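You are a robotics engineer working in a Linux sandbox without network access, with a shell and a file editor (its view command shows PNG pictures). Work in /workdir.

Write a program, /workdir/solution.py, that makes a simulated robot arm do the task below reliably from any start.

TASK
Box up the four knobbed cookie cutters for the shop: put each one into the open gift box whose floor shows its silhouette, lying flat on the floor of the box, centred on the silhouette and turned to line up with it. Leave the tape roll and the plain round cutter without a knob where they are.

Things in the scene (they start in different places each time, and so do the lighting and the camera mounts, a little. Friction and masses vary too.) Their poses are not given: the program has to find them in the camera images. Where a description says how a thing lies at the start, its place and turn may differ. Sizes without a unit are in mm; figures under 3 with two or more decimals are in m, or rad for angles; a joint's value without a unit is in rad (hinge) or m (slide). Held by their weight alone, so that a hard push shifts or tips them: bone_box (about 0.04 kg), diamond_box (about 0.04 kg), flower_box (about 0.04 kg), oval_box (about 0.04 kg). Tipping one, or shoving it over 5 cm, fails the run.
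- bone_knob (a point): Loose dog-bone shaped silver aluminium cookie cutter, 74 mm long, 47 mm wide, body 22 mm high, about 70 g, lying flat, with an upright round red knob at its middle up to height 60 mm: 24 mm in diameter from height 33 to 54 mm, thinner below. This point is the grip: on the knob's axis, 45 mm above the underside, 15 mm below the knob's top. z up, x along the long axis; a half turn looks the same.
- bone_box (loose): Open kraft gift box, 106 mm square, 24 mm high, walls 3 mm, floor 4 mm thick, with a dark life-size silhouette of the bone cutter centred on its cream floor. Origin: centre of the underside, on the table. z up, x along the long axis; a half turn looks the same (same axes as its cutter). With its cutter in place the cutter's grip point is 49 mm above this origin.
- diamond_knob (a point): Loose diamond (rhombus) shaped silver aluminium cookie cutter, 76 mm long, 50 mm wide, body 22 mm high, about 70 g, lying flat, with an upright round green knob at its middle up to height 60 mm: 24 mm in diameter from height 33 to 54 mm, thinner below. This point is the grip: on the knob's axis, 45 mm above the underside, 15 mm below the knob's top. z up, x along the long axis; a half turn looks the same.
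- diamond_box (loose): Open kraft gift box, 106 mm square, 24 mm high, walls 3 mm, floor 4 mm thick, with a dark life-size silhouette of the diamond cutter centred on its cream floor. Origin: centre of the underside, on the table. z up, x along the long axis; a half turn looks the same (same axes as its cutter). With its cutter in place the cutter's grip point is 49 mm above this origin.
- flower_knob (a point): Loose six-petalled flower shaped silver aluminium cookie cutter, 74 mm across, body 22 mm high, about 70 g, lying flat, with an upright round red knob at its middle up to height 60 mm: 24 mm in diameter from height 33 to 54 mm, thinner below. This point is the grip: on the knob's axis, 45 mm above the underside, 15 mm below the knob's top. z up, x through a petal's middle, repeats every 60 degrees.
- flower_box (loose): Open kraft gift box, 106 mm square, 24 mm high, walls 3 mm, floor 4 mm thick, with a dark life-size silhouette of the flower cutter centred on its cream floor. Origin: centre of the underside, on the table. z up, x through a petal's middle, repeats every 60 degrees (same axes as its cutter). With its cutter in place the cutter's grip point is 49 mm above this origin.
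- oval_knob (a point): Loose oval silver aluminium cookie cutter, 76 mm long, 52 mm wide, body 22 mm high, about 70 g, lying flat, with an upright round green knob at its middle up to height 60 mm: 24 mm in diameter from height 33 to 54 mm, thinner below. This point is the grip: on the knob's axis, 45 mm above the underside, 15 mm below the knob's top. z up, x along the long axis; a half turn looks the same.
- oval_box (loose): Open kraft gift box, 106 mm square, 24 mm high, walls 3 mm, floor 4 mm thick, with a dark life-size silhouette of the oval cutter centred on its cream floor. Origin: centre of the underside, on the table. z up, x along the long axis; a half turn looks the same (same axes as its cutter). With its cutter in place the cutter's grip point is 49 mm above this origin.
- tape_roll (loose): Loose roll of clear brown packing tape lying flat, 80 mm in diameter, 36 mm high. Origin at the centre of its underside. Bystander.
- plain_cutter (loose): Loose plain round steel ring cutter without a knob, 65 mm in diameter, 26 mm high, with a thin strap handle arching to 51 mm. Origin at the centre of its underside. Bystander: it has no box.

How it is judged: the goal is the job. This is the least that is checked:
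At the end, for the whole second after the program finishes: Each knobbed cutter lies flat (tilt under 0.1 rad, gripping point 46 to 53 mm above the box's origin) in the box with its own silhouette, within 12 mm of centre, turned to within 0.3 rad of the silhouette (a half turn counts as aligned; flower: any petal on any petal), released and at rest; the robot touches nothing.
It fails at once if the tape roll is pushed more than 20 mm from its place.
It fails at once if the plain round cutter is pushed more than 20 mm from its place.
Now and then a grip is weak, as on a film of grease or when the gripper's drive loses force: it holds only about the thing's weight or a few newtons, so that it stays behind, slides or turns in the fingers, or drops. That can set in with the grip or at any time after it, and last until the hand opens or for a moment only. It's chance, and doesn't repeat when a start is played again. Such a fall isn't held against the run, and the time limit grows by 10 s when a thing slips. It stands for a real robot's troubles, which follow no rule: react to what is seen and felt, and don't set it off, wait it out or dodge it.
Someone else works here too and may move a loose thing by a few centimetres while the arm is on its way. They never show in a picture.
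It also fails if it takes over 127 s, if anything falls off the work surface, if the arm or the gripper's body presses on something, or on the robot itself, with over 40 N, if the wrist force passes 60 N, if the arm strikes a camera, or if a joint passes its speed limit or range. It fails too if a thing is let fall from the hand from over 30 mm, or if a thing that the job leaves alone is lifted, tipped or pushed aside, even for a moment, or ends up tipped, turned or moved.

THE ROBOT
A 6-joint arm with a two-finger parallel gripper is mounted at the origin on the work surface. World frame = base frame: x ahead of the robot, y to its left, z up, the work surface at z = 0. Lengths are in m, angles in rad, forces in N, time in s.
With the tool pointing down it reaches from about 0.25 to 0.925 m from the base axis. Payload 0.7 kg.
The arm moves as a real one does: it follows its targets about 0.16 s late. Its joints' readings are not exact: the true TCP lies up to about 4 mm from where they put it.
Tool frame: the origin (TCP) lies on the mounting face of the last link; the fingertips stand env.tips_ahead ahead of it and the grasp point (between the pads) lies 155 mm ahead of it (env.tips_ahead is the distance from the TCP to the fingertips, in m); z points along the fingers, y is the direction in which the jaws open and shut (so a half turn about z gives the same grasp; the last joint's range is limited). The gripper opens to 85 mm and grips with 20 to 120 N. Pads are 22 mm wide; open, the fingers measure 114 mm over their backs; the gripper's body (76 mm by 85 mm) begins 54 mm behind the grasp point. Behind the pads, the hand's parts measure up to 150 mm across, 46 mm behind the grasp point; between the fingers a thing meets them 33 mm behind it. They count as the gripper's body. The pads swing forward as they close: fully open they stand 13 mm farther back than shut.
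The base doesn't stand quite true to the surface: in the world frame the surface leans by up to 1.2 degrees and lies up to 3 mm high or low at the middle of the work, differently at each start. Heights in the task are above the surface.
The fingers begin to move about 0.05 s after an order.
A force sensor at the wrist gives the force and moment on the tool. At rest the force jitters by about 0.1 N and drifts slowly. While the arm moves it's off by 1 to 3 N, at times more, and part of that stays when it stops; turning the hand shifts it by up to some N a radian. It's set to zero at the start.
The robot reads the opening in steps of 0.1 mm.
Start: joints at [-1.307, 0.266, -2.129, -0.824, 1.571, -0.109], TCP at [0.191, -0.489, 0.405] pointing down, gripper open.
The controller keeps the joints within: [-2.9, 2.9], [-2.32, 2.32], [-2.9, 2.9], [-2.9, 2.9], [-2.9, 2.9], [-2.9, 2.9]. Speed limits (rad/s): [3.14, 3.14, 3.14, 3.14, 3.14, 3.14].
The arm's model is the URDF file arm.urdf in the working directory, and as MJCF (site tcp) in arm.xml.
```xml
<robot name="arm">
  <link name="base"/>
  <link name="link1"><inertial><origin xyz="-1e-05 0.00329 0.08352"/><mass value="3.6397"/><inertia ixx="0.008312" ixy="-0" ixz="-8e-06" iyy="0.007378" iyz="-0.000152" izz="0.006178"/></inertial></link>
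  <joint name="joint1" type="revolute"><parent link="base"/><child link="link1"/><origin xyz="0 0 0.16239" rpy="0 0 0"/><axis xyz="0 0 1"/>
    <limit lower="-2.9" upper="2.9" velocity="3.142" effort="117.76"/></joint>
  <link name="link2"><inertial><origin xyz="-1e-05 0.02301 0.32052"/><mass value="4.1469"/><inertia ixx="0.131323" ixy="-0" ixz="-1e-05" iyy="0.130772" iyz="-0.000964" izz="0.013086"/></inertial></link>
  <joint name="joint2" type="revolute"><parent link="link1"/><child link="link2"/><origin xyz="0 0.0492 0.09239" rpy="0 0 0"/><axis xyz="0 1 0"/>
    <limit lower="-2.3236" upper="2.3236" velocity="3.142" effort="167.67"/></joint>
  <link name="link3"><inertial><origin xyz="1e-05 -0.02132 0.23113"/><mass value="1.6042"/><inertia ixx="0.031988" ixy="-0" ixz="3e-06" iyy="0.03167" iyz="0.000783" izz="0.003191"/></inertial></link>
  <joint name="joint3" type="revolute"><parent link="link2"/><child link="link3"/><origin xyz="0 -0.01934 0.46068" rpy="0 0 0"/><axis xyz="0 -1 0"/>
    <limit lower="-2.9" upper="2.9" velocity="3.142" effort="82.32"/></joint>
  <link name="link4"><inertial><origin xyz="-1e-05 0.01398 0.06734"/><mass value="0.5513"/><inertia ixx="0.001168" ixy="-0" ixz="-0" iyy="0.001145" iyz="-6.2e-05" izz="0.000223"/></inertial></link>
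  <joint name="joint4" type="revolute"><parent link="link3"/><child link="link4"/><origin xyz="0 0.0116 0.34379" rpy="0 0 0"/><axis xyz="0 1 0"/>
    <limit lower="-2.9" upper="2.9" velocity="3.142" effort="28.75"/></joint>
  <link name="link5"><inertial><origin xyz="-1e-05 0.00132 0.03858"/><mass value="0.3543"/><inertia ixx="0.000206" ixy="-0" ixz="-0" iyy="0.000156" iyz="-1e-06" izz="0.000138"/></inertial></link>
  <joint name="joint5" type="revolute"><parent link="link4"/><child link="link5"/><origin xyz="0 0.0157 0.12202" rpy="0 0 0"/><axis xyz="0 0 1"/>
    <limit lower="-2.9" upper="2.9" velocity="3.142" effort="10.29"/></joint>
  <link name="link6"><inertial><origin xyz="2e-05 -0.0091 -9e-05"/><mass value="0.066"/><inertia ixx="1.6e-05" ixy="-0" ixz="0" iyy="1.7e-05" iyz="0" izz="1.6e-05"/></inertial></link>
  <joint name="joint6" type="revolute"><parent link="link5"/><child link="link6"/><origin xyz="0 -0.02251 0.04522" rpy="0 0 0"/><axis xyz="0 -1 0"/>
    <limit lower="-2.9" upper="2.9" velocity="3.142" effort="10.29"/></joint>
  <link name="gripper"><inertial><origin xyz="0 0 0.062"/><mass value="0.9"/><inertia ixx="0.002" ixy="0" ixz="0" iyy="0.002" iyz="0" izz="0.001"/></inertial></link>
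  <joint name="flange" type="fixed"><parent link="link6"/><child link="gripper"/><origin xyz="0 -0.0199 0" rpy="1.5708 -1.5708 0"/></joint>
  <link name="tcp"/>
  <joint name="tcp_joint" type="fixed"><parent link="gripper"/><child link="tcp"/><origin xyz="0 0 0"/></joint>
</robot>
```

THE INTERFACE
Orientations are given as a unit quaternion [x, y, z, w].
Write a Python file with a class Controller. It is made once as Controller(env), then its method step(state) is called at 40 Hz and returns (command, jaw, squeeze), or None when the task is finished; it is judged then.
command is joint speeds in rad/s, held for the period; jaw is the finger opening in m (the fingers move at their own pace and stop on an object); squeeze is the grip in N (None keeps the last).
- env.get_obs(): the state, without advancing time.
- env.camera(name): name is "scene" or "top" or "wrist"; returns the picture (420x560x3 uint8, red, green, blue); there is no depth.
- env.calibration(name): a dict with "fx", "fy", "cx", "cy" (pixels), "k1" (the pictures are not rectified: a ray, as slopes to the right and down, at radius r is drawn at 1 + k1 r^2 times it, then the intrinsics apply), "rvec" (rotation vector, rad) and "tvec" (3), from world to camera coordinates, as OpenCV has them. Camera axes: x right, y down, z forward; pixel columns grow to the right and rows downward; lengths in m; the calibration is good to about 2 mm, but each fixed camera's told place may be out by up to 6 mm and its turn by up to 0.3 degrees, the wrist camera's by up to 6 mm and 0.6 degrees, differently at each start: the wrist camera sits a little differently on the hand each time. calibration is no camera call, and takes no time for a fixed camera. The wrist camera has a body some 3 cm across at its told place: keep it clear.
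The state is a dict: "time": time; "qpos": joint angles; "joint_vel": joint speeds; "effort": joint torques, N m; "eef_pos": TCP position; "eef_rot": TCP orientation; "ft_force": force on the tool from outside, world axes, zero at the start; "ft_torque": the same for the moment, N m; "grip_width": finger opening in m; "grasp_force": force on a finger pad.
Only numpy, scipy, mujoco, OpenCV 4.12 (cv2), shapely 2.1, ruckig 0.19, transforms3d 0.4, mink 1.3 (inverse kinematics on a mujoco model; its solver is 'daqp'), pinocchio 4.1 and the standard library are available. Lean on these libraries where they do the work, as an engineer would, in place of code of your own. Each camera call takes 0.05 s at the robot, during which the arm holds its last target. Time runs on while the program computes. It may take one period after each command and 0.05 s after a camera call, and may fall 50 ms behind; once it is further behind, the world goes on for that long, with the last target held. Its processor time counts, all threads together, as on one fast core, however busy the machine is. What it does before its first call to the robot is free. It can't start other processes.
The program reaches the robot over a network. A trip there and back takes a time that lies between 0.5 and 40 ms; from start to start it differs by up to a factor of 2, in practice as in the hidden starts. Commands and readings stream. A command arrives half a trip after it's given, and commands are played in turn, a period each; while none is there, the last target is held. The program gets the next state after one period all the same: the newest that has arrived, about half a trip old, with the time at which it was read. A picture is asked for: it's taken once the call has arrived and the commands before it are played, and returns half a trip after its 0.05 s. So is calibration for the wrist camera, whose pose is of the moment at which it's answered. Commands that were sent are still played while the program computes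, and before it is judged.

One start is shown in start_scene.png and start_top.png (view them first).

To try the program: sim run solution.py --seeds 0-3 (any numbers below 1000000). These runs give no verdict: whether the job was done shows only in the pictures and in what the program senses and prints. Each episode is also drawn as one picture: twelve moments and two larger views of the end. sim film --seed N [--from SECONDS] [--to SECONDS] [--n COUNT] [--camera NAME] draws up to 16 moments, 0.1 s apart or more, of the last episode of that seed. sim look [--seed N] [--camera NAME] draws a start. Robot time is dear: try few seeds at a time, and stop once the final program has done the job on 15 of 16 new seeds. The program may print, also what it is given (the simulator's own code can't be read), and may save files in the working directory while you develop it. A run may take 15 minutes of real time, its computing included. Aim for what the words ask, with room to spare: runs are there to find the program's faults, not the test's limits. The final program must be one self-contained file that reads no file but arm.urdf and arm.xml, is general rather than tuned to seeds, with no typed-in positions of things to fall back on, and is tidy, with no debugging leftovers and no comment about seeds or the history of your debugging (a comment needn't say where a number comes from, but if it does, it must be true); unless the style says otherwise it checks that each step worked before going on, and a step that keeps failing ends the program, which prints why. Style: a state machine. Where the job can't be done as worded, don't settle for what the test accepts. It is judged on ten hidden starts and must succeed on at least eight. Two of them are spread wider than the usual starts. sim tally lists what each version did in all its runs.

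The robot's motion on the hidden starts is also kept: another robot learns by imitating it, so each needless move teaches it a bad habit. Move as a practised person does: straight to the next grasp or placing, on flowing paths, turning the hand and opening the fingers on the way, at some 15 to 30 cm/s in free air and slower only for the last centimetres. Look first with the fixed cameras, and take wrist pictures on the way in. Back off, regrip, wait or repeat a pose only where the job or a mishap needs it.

```bash
cd /workdir; ls -la; cat arm.xml; sim --help; nproc
```

View /workdir/start_scene.png

View /workdir/start_top.png

```text
total 656
drwxr-xr-x  3 agent agent   4096 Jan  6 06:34 .
drwxr-xr-x 23 root  root    4096 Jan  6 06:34 ..
-rw-r--r--  1 agent agent   3024 Jan  1  1970 arm.urdf
-rw-r--r--  1 agent agent   2065 Jan  1  1970 arm.xml
drwxr-xr-x  2 agent agent   4096 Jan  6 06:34 pics
-rw-r--r--  1 agent agent 347778 Jan  1  1970 start_scene.png
-rw-r--r--  1 agent agent 301067 Jan  1  1970 start_top.png
<mujoco model="arm">
  <compiler angle="radian" eulerseq="XYZ"/>
  <worldbody>
    <body name="link1" pos="0 0 0.16239" euler="0 0 0">
      <joint name="joint1" axis="0 0 1" range="-2.9 2.9" armature="2.61"/>
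      <inertial pos="-1e-05 0.00329 0.08352" mass="3.6397" fullinertia="0.008312 0.007378 0.006178 -0 -8e-06 -0.000152"/>
      <body name="link2" pos="0 0.0492 0.09239" euler="0 0 0">
        <joint name="joint2" axis="0 1 0" range="-2.3236 2.3236" armature="4.22"/>
        <inertial pos="-1e-05 0.02301 0.32052" mass="4.1469" fullinertia="0.131323 0.130772 0.013086 -0 -1e-05 -0.000964"/>
        <body name="link3" pos="0 -0.01934 0.46068" euler="0 0 0">
          <joint name="joint3" axis="0 -1 0" range="-2.9 2.9" armature="0.944"/>
          <inertial pos="1e-05 -0.02132 0.23113" mass="1.6042" fullinertia="0.031988 0.03167 0.003191 -0 3e-06 0.000783"/>
          <body name="link4" pos="0 0.0116 0.34379" euler="0 0 0">
            <joint name="joint4" axis="0 1 0" range="-2.9 2.9" armature="0.153"/>
            <inertial pos="-1e-05 0.01398 0.06734" mass="0.5513" fullinertia="0.001168 0.001145 0.000223 -0 -0 -6.2e-05"/>
            <body name="link5" pos="0 0.0157 0.12202" euler="0 0 0">
              <joint name="joint5" axis="0 0 1" range="-2.9 2.9" armature="0.0351"/>
              <inertial pos="-1e-05 0.00132 0.03858" mass="0.3543" fullinertia="0.000206 0.000156 0.000138 -0 -0 -1e-06"/>
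              <body name="link6" pos="0 -0.02251 0.04522" euler="0 0 0">
                <joint name="joint6" axis="0 -1 0" range="-2.9 2.9" armature="0.0277"/>
                <inertial pos="2e-05 -0.0091 -9e-05" mass="0.066" fullinertia="1.6e-05 1.7e-05 1.6e-05 -0 0 0"/>
                <body name="gripper" pos="0 -0.0199 0" euler="1.5708 -1.5708 0">
                  <inertial pos="0 0 0.062" mass="0.9" diaginertia="0.002 0.002 0.001"/>
                  <site name="tcp" pos="0 0 0"/>
                </body>
              </body>
            </body>
          </body>
        </body>
      </body>
    </body>
  </worldbody>
</mujoco>usage: sim [-h] {run,look,film,tally} ...

positional arguments:
  {run,look,film,tally}

options:
  -h, --help            show this help message and exit
4
```

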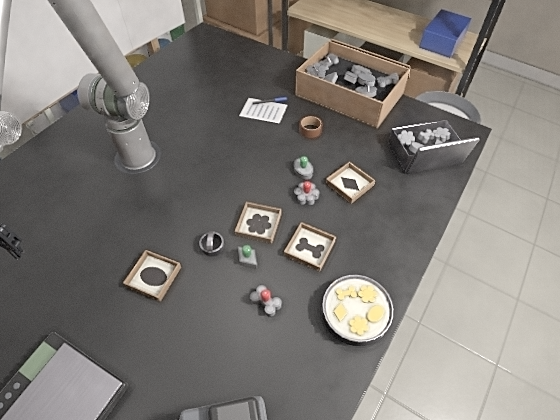

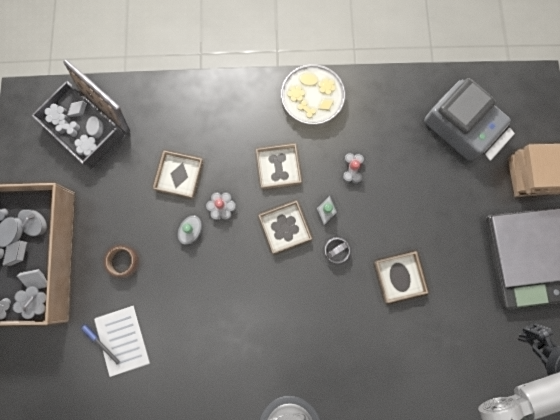

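```bash
cd /workdir; for c in run look film tally; do sim $c --help; done; ls pics; time sim look --seed 1 --camera top; sim look --seed 1 --camera wrist; ls pics; python3 -c "import cv2,mujoco;print(mujoco.__version__)"; python3 -c "import matplotlib"
```

```text
usage: sim run [-h] [--seeds SEEDS] [--film] program

positional arguments:
  program

options:
  -h, --help     show this help message and exit
  --seeds SEEDS
  --film
usage: sim look [-h] [--seed SEED] [--camera CAMERA]

options:
  -h, --help       show this help message and exit
  --seed SEED
  --camera CAMERA
usage: sim film [-h] [--seed SEED] [--from START] [--to STOP] [--n N]
                [--camera CAMERA]

options:
  -h, --help       show this help message and exit
  --seed SEED
  --from START
  --to STOP
  --n N
  --camera CAMERA
usage: sim tally [-h] [program]

positional arguments:
  program

options:
  -h, --help  show this help message and exit
picture: /workdir/pics/look_1.png
picture: /workdir/pics/look_2.png
look_1.png
look_2.png
3.10.0

real	0m2.540s
user	0m0.026s
sys	0m0.005s
Traceback (most recent call last):
  File "<string>", line 1, in <module>
    import matplotlib
ModuleNotFoundError: No module named 'matplotlib'
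```

View /workdir/pics/look_1.png

View /workdir/pics/look_2.png

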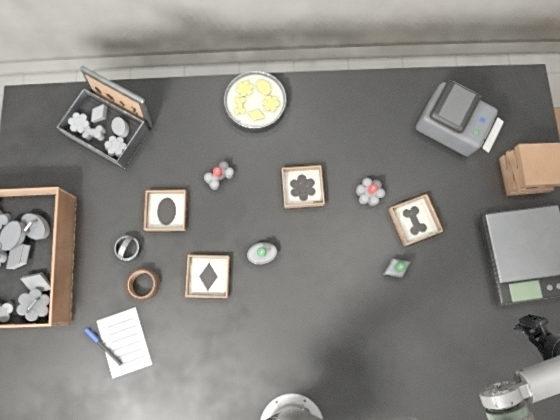

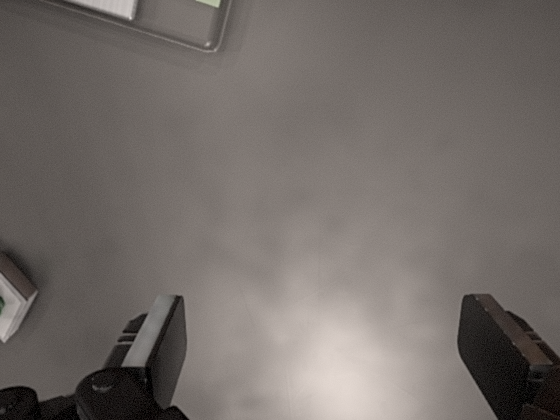

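```bash
cd /workdir; mkdir -p data; cat > probe.py <<'E'
import numpy as np, pickle, time, os
class Controller:
    def __init__(s, env):
        s.env=env
        d={'obs':env.get_obs(),'tips':env.tips_ahead}
        for n in ('top','scene','wrist'):
            d[n]=(env.camera(n),env.calibration(n))
        k=len([f for f in os.listdir('data') if f.startswith('p')])
        pickle.dump(d,open('data/p%d_%d.pkl'%(k,os.getpid()),'wb'))
        print(d['obs'],d['tips'],[d[n][1] for n in ('top','scene','wrist')], [a for a in dir(env) if not a.startswith('_')])
    def step(s,st): return None
E
time sim run probe.py --seeds 0-3; ls data pics
for s in 2 3 4 5 6 7 8 9 10 11 12 13; do sim look --seed $s --camera top; done
```

```text
seed 0: ran (1.52 s)
  peaks (forces smoothed over 0.04 s; joint_speed as a share of its limit): {'wrist_N': 0.02, 'joint_speed': 0.0}
  printed:
    {'time': 0.0, 'qpos': array([-1.30711356,  0.2661897 , -2.12903809, -0.82312722,  1.57080248,
           -0.10914187]), 'joint_vel': array([ 8.49977078e-04, -5.24297322e-04, -1.60023888e-03, -2.10253366e-04,
           -1.15610255e-03,  2.81908793e-05]), 'effort': array([-6.18193992e-02, -2.11591530e+01,  1.14722875e+01, -2.55143621e+00,
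           -9.98406789e-03,  9.48887507e-03]), 'eef_pos': array([ 0.19118395, -0.48886131,  0.40420936]), 'eef_rot': array([ 8.25907648e-01, -5.63805047e-01, -4.93337502e-04, -4.26483927e-04]), 'ft_force': array([0., 0., 0.]), 'ft_torque': array([-6.13475600e-05, -8.63179768e-04,  5.22146419e-04]), 'grasp_force': 0.0, 'grip_width': 0.085428} 0.1734 [{'fx': 455.15693834961473, 'fy': 455.15693834961473, 'cx': 274.58480692070657, 'cy': 210.29385204019778, 'k1': -0.044308741832593805, 'rvec': array([ 2.10463092, -2.12200461,  0.2009471 ]), 'tvec': array([0.0168873 , 0.53682834, 1.09613687])}, {'fx': 393.9499188808491, 'fy': 393.9499188808491, 'cx': 280.73924557841224, 'cy': 208.17904791517827, 'k1': -0.07265714706086207, 'rvec': array([ 2.43374413,  0.72385491, -0.22308066]), 'tvec': array([-0.45319999, -0.18274661,  1.3173134 ])}, {'fx': 466.45212476448677, 'fy': 466.45212476448677, 'cx': 281.6402369550793, 'cy': 203.14323916085564, 'k1': -0.002569102829106062, 'rvec': array([-0.56574228,  2.99965363,  0.4569378 ]), 'tvec': array([0.01755885, 0.46158594, 0.53611446])}] ['MotionError', 'calibration', 'camera', 'get_obs', 'tips_ahead']
seed 1: ran (1.5 s)
  peaks (forces smoothed over 0.04 s; joint_speed as a share of its limit): {'wrist_N': 0.02, 'joint_speed': 0.0}
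  printed:
    {'time': 0.0, 'qpos': array([-1.30710554,  0.26621409, -2.12906197, -0.8231478 ,  1.57080023,
           -0.10909001]), 'joint_vel': array([-0.00032058,  0.00027916, -0.00174932, -0.00064213,  0.00165936,
            0.00129415]), 'effort': array([  0.29063153, -16.58241622,  11.4057192 ,  -2.54116862,
             0.03252163,   0.02217952]), 'eef_pos': array([ 0.19118712, -0.48885737,  0.4041905 ]), 'eef_rot': array([ 8.25895281e-01, -5.63823147e-01, -5.04601579e-04, -4.34625045e-04]), 'ft_force': array([0., 0., 0.]), 'ft_torque': array([0.01000474, 0.00666944, 0.0037699 ]), 'grasp_force': 0.0, 'grip_width': 0.085428} 0.1734 [{'fx': 455.15693834961473, 'fy': 455.15693834961473, 'cx': 274.58480692070657, 'cy': 210.29385204019778, 'k1': -0.044308741832593805, 'rvec': array([ 2.07504724, -2.16409501,  0.19829507]), 'tvec': array([0.05050568, 0.53253161, 1.12182257])}, {'fx': 393.9499188808491, 'fy': 393.9499188808491, 'cx': 280.73924557841224, 'cy': 208.17904791517827, 'k1': -0.07265714706086207, 'rvec': array([ 2.40825351,  0.69053503, -0.24540401]), 'tvec': array([-0.4632501 , -0.16453813,  1.30281562])}, {'fx': 466.45212476448677, 'fy': 466.45212476448677, 'cx': 281.6402369550793, 'cy': 203.14323916085564, 'k1': -0.002569102829106062, 'rvec': array([-0.56572225,  2.99965108,  0.45693976]), 'tvec': array([0.01754843, 0.46158502, 0.53611842])}] ['MotionError', 'calibration', 'camera', 'get_obs', 'tips_ahead']
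seed 2: ran (1.52 s)
  peaks (forces smoothed over 0.04 s; joint_speed as a share of its limit): {'wrist_N': 0.02, 'joint_speed': 0.0}
  printed:
    {'time': 0.0, 'qpos': array([-1.30706471,  0.26620685, -2.12905348, -0.82312778,  1.57078874,
           -0.10907423]), 'joint_vel': array([-0.00051237, -0.00080033,  0.00101854,  0.00028617,  0.00073231,
           -0.00111271]), 'effort': array([-1.46071554e-01, -2.11628939e+01,  1.14867242e+01, -2.55343889e+00,
           -1.16403836e-02, -1.72035690e-02]), 'eef_pos': array([ 0.19120676, -0.48885024,  0.40419434]), 'eef_rot': array([ 8.25902347e-01, -5.63812793e-01, -5.09975756e-04, -4.31637284e-04]), 'ft_force': array([0., 0., 0.]), 'ft_torque': array([-0.00015358,  0.00145347,  0.00109605]), 'grasp_force': 0.0, 'grip_width': 0.085428} 0.1734 [{'fx': 455.15693834961473, 'fy': 455.15693834961473, 'cx': 274.58480692070657, 'cy': 210.29385204019778, 'k1': -0.044308741832593805, 'rvec': array([ 1.99086544, -2.22798724,  0.21786851]), 'tvec': array([0.0748623 , 0.53416585, 1.1166817 ])}, {'fx': 393.9499188808491, 'fy': 393.9499188808491, 'cx': 280.73924557841224, 'cy': 208.17904791517827, 'k1': -0.07265714706086207, 'rvec': array([ 2.43960488,  0.72567717, -0.23369846]), 'tvec': array([-0.45715969, -0.20194617,  1.30925877])}, {'fx': 466.45212476448677, 'fy': 466.45212476448677, 'cx': 281.6402369550793, 'cy': 203.14323916085564, 'k1': -0.002569102829106062, 'rvec': array([-0.56574779,  2.99965409,  0.45693868]), 'tvec': array([0.01754263, 0.46157992, 0.53612409])}] ['MotionError', 'calibration', 'camera', 'get_obs', 'tips_ahead']
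seed 3: ran (1.53 s)
  peaks (forces smoothed over 0.04 s; joint_speed as a share of its limit): {'wrist_N': 0.02, 'joint_speed': 0.0}
  printed:
    {'time': 0.0, 'qpos': array([-1.30707791,  0.26621174, -2.12907246, -0.8231307 ,  1.57084184,
           -0.10910063]), 'joint_vel': array([-6.33764455e-04,  1.15948008e-03, -2.05445279e-04,  2.20640663e-03,
            2.46700435e-05, -8.05453839e-04]), 'effort': array([-3.41687412e-01, -1.66891638e+01,  9.18681227e+00, -2.51657995e+00,
           -1.19931537e-02, -3.42225088e-03]), 'eef_pos': array([ 0.19120124, -0.48884759,  0.40418467]), 'eef_rot': array([ 8.25906049e-01, -5.63807359e-01, -5.00656527e-04, -4.58626220e-04]), 'ft_force': array([0., 0., 0.]), 'ft_torque': array([-0.00787618,  0.00123363,  0.00600421]), 'grasp_force': 0.0, 'grip_width': 0.085428} 0.1734 [{'fx': 455.15693834961473, 'fy': 455.15693834961473, 'cx': 274.58480692070657, 'cy': 210.29385204019778, 'k1': -0.044308741832593805, 'rvec': array([ 2.13785097, -2.0910003 ,  0.18877727]), 'tvec': array([0.02750023, 0.51677685, 1.12013615])}, {'fx': 393.9499188808491, 'fy': 393.9499188808491, 'cx': 280.73924557841224, 'cy': 208.17904791517827, 'k1': -0.07265714706086207, 'rvec': array([ 2.44137178,  0.73999665, -0.20851882]), 'tvec': array([-0.45375693, -0.21290368,  1.3076545 ])}, {'fx': 466.45212476448677, 'fy': 466.45212476448677, 'cx': 281.6402369550793, 'cy': 203.14323916085564, 'k1': -0.002569102829106062, 'rvec': array([-0.56575789,  2.99965432,  0.45695092]), 'tvec': array([0.01755737, 0.46158081, 0.53611554])}] ['MotionError', 'calibration', 'camera', 'get_obs', 'tips_ahead']
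4 run
data:
p0_1080.pkl
p1_1082.pkl
p2_1081.pkl
p3_1084.pkl

pics:
look_1.png
look_2.png
picture: /workdir/pics/look_3.png
picture: /workdir/pics/look_4.png
picture: /workdir/pics/look_5.png
picture: /workdir/pics/look_6.png
picture: /workdir/pics/look_7.png
picture: /workdir/pics/look_8.png
picture: /workdir/pics/look_9.png
picture: /workdir/pics/look_10.png
picture: /workdir/pics/look_11.png
picture: /workdir/pics/look_12.png
picture: /workdir/pics/look_13.png
picture: /workdir/pics/look_14.png

real	0m5.262s
user	0m0.032s
sys	0m0.008s
```

```bash
cd /workdir; cat > v.py <<'E'
import cv2,numpy as np,pickle,glob
from scipy.spatial.transform import Rotation as R
ims=[cv2.imread(f'pics/look_{i}.png') for i in range(3,15)]
print(ims[0].shape)
cv2.imwrite('m.png',np.vstack([np.hstack(ims[i*3:i*3+3]) for i in range(4)]))
np.set_printoptions(precision=4,suppress=True)
for f in sorted(glob.glob('data/p*')):
    d=pickle.load(open(f,'rb'))
    for n in ('top','scene','wrist'):
        c=d[n][1];Rc=R.from_rotvec(c['rvec']).as_matrix();p=-Rc.T@c['tvec']
        print(n,p,Rc[2])
    Rt=R.from_quat(d['obs']['eef_rot']).as_matrix()
    print(Rt.T@(p-d['obs']['eef_pos']));print(Rt.T@Rc.T)
print(Rt)
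cv2.imwrite('z.png',cv2.resize(d['top'][0][100:340,100:460,::-1],None,fx=4,fy=4,interpolation=cv2.INTER_CUBIC))
E
python3 v.py
```

View /workdir/m.png

View /workdir/z.png

```text
(420, 560, 3)
top [0.3126 0.0286 1.2025] [ 0.189  -0.0004 -0.982 ]
scene [ 0.89   -0.5299  0.9307] [-0.3293  0.5108 -0.7942]
wrist [ 0.2346 -0.5527  0.3745] [-0.1077  0.2774 -0.9547]
[ 0.0754 -0.0172  0.0296]
[[-0.0001 -0.9551 -0.2964]
 [ 1.      0.0001 -0.0006]
 [ 0.0006 -0.2964  0.9551]]
top [0.2999 0.0275 1.203 ] [ 0.2042 -0.0111 -0.9789]
scene [ 0.8877 -0.5166  0.9535] [-0.3169  0.48   -0.818 ]
wrist [ 0.2346 -0.5527  0.3745] [-0.1077  0.2774 -0.9547]
[ 0.0753 -0.0172  0.0296]
[[-0.0001 -0.9551 -0.2963]
 [ 1.      0.0001 -0.0006]
 [ 0.0006 -0.2963  0.9551]]
top [0.3106 0.0035 1.1805] [ 0.1969  0.0078 -0.9804]
scene [ 0.8721 -0.5204  0.971 ] [-0.3115  0.4879 -0.8154]
wrist [ 0.2347 -0.5527  0.3745] [-0.1077  0.2774 -0.9547]
[ 0.0753 -0.0172  0.0297]
[[-0.0001 -0.9551 -0.2964]
 [ 1.      0.0001 -0.0006]
 [ 0.0006 -0.2964  0.9551]]
top [0.2933 0.0205 1.1984] [ 0.1904  0.0158 -0.9816]
scene [ 0.8712 -0.5243  0.963 ] [-0.3015  0.4811 -0.8232]
wrist [ 0.2347 -0.5527  0.3745] [-0.1077  0.2775 -0.9547]
[ 0.0754 -0.0172  0.0296]
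[[-0.0001 -0.9551 -0.2963]
 [ 1.      0.0001 -0.0006]
 [ 0.0006 -0.2963  0.9551]]
[[ 0.3642 -0.9313 -0.0003]
 [-0.9313 -0.3642  0.0013]
 [-0.0013 -0.0002 -1.    ]]
```

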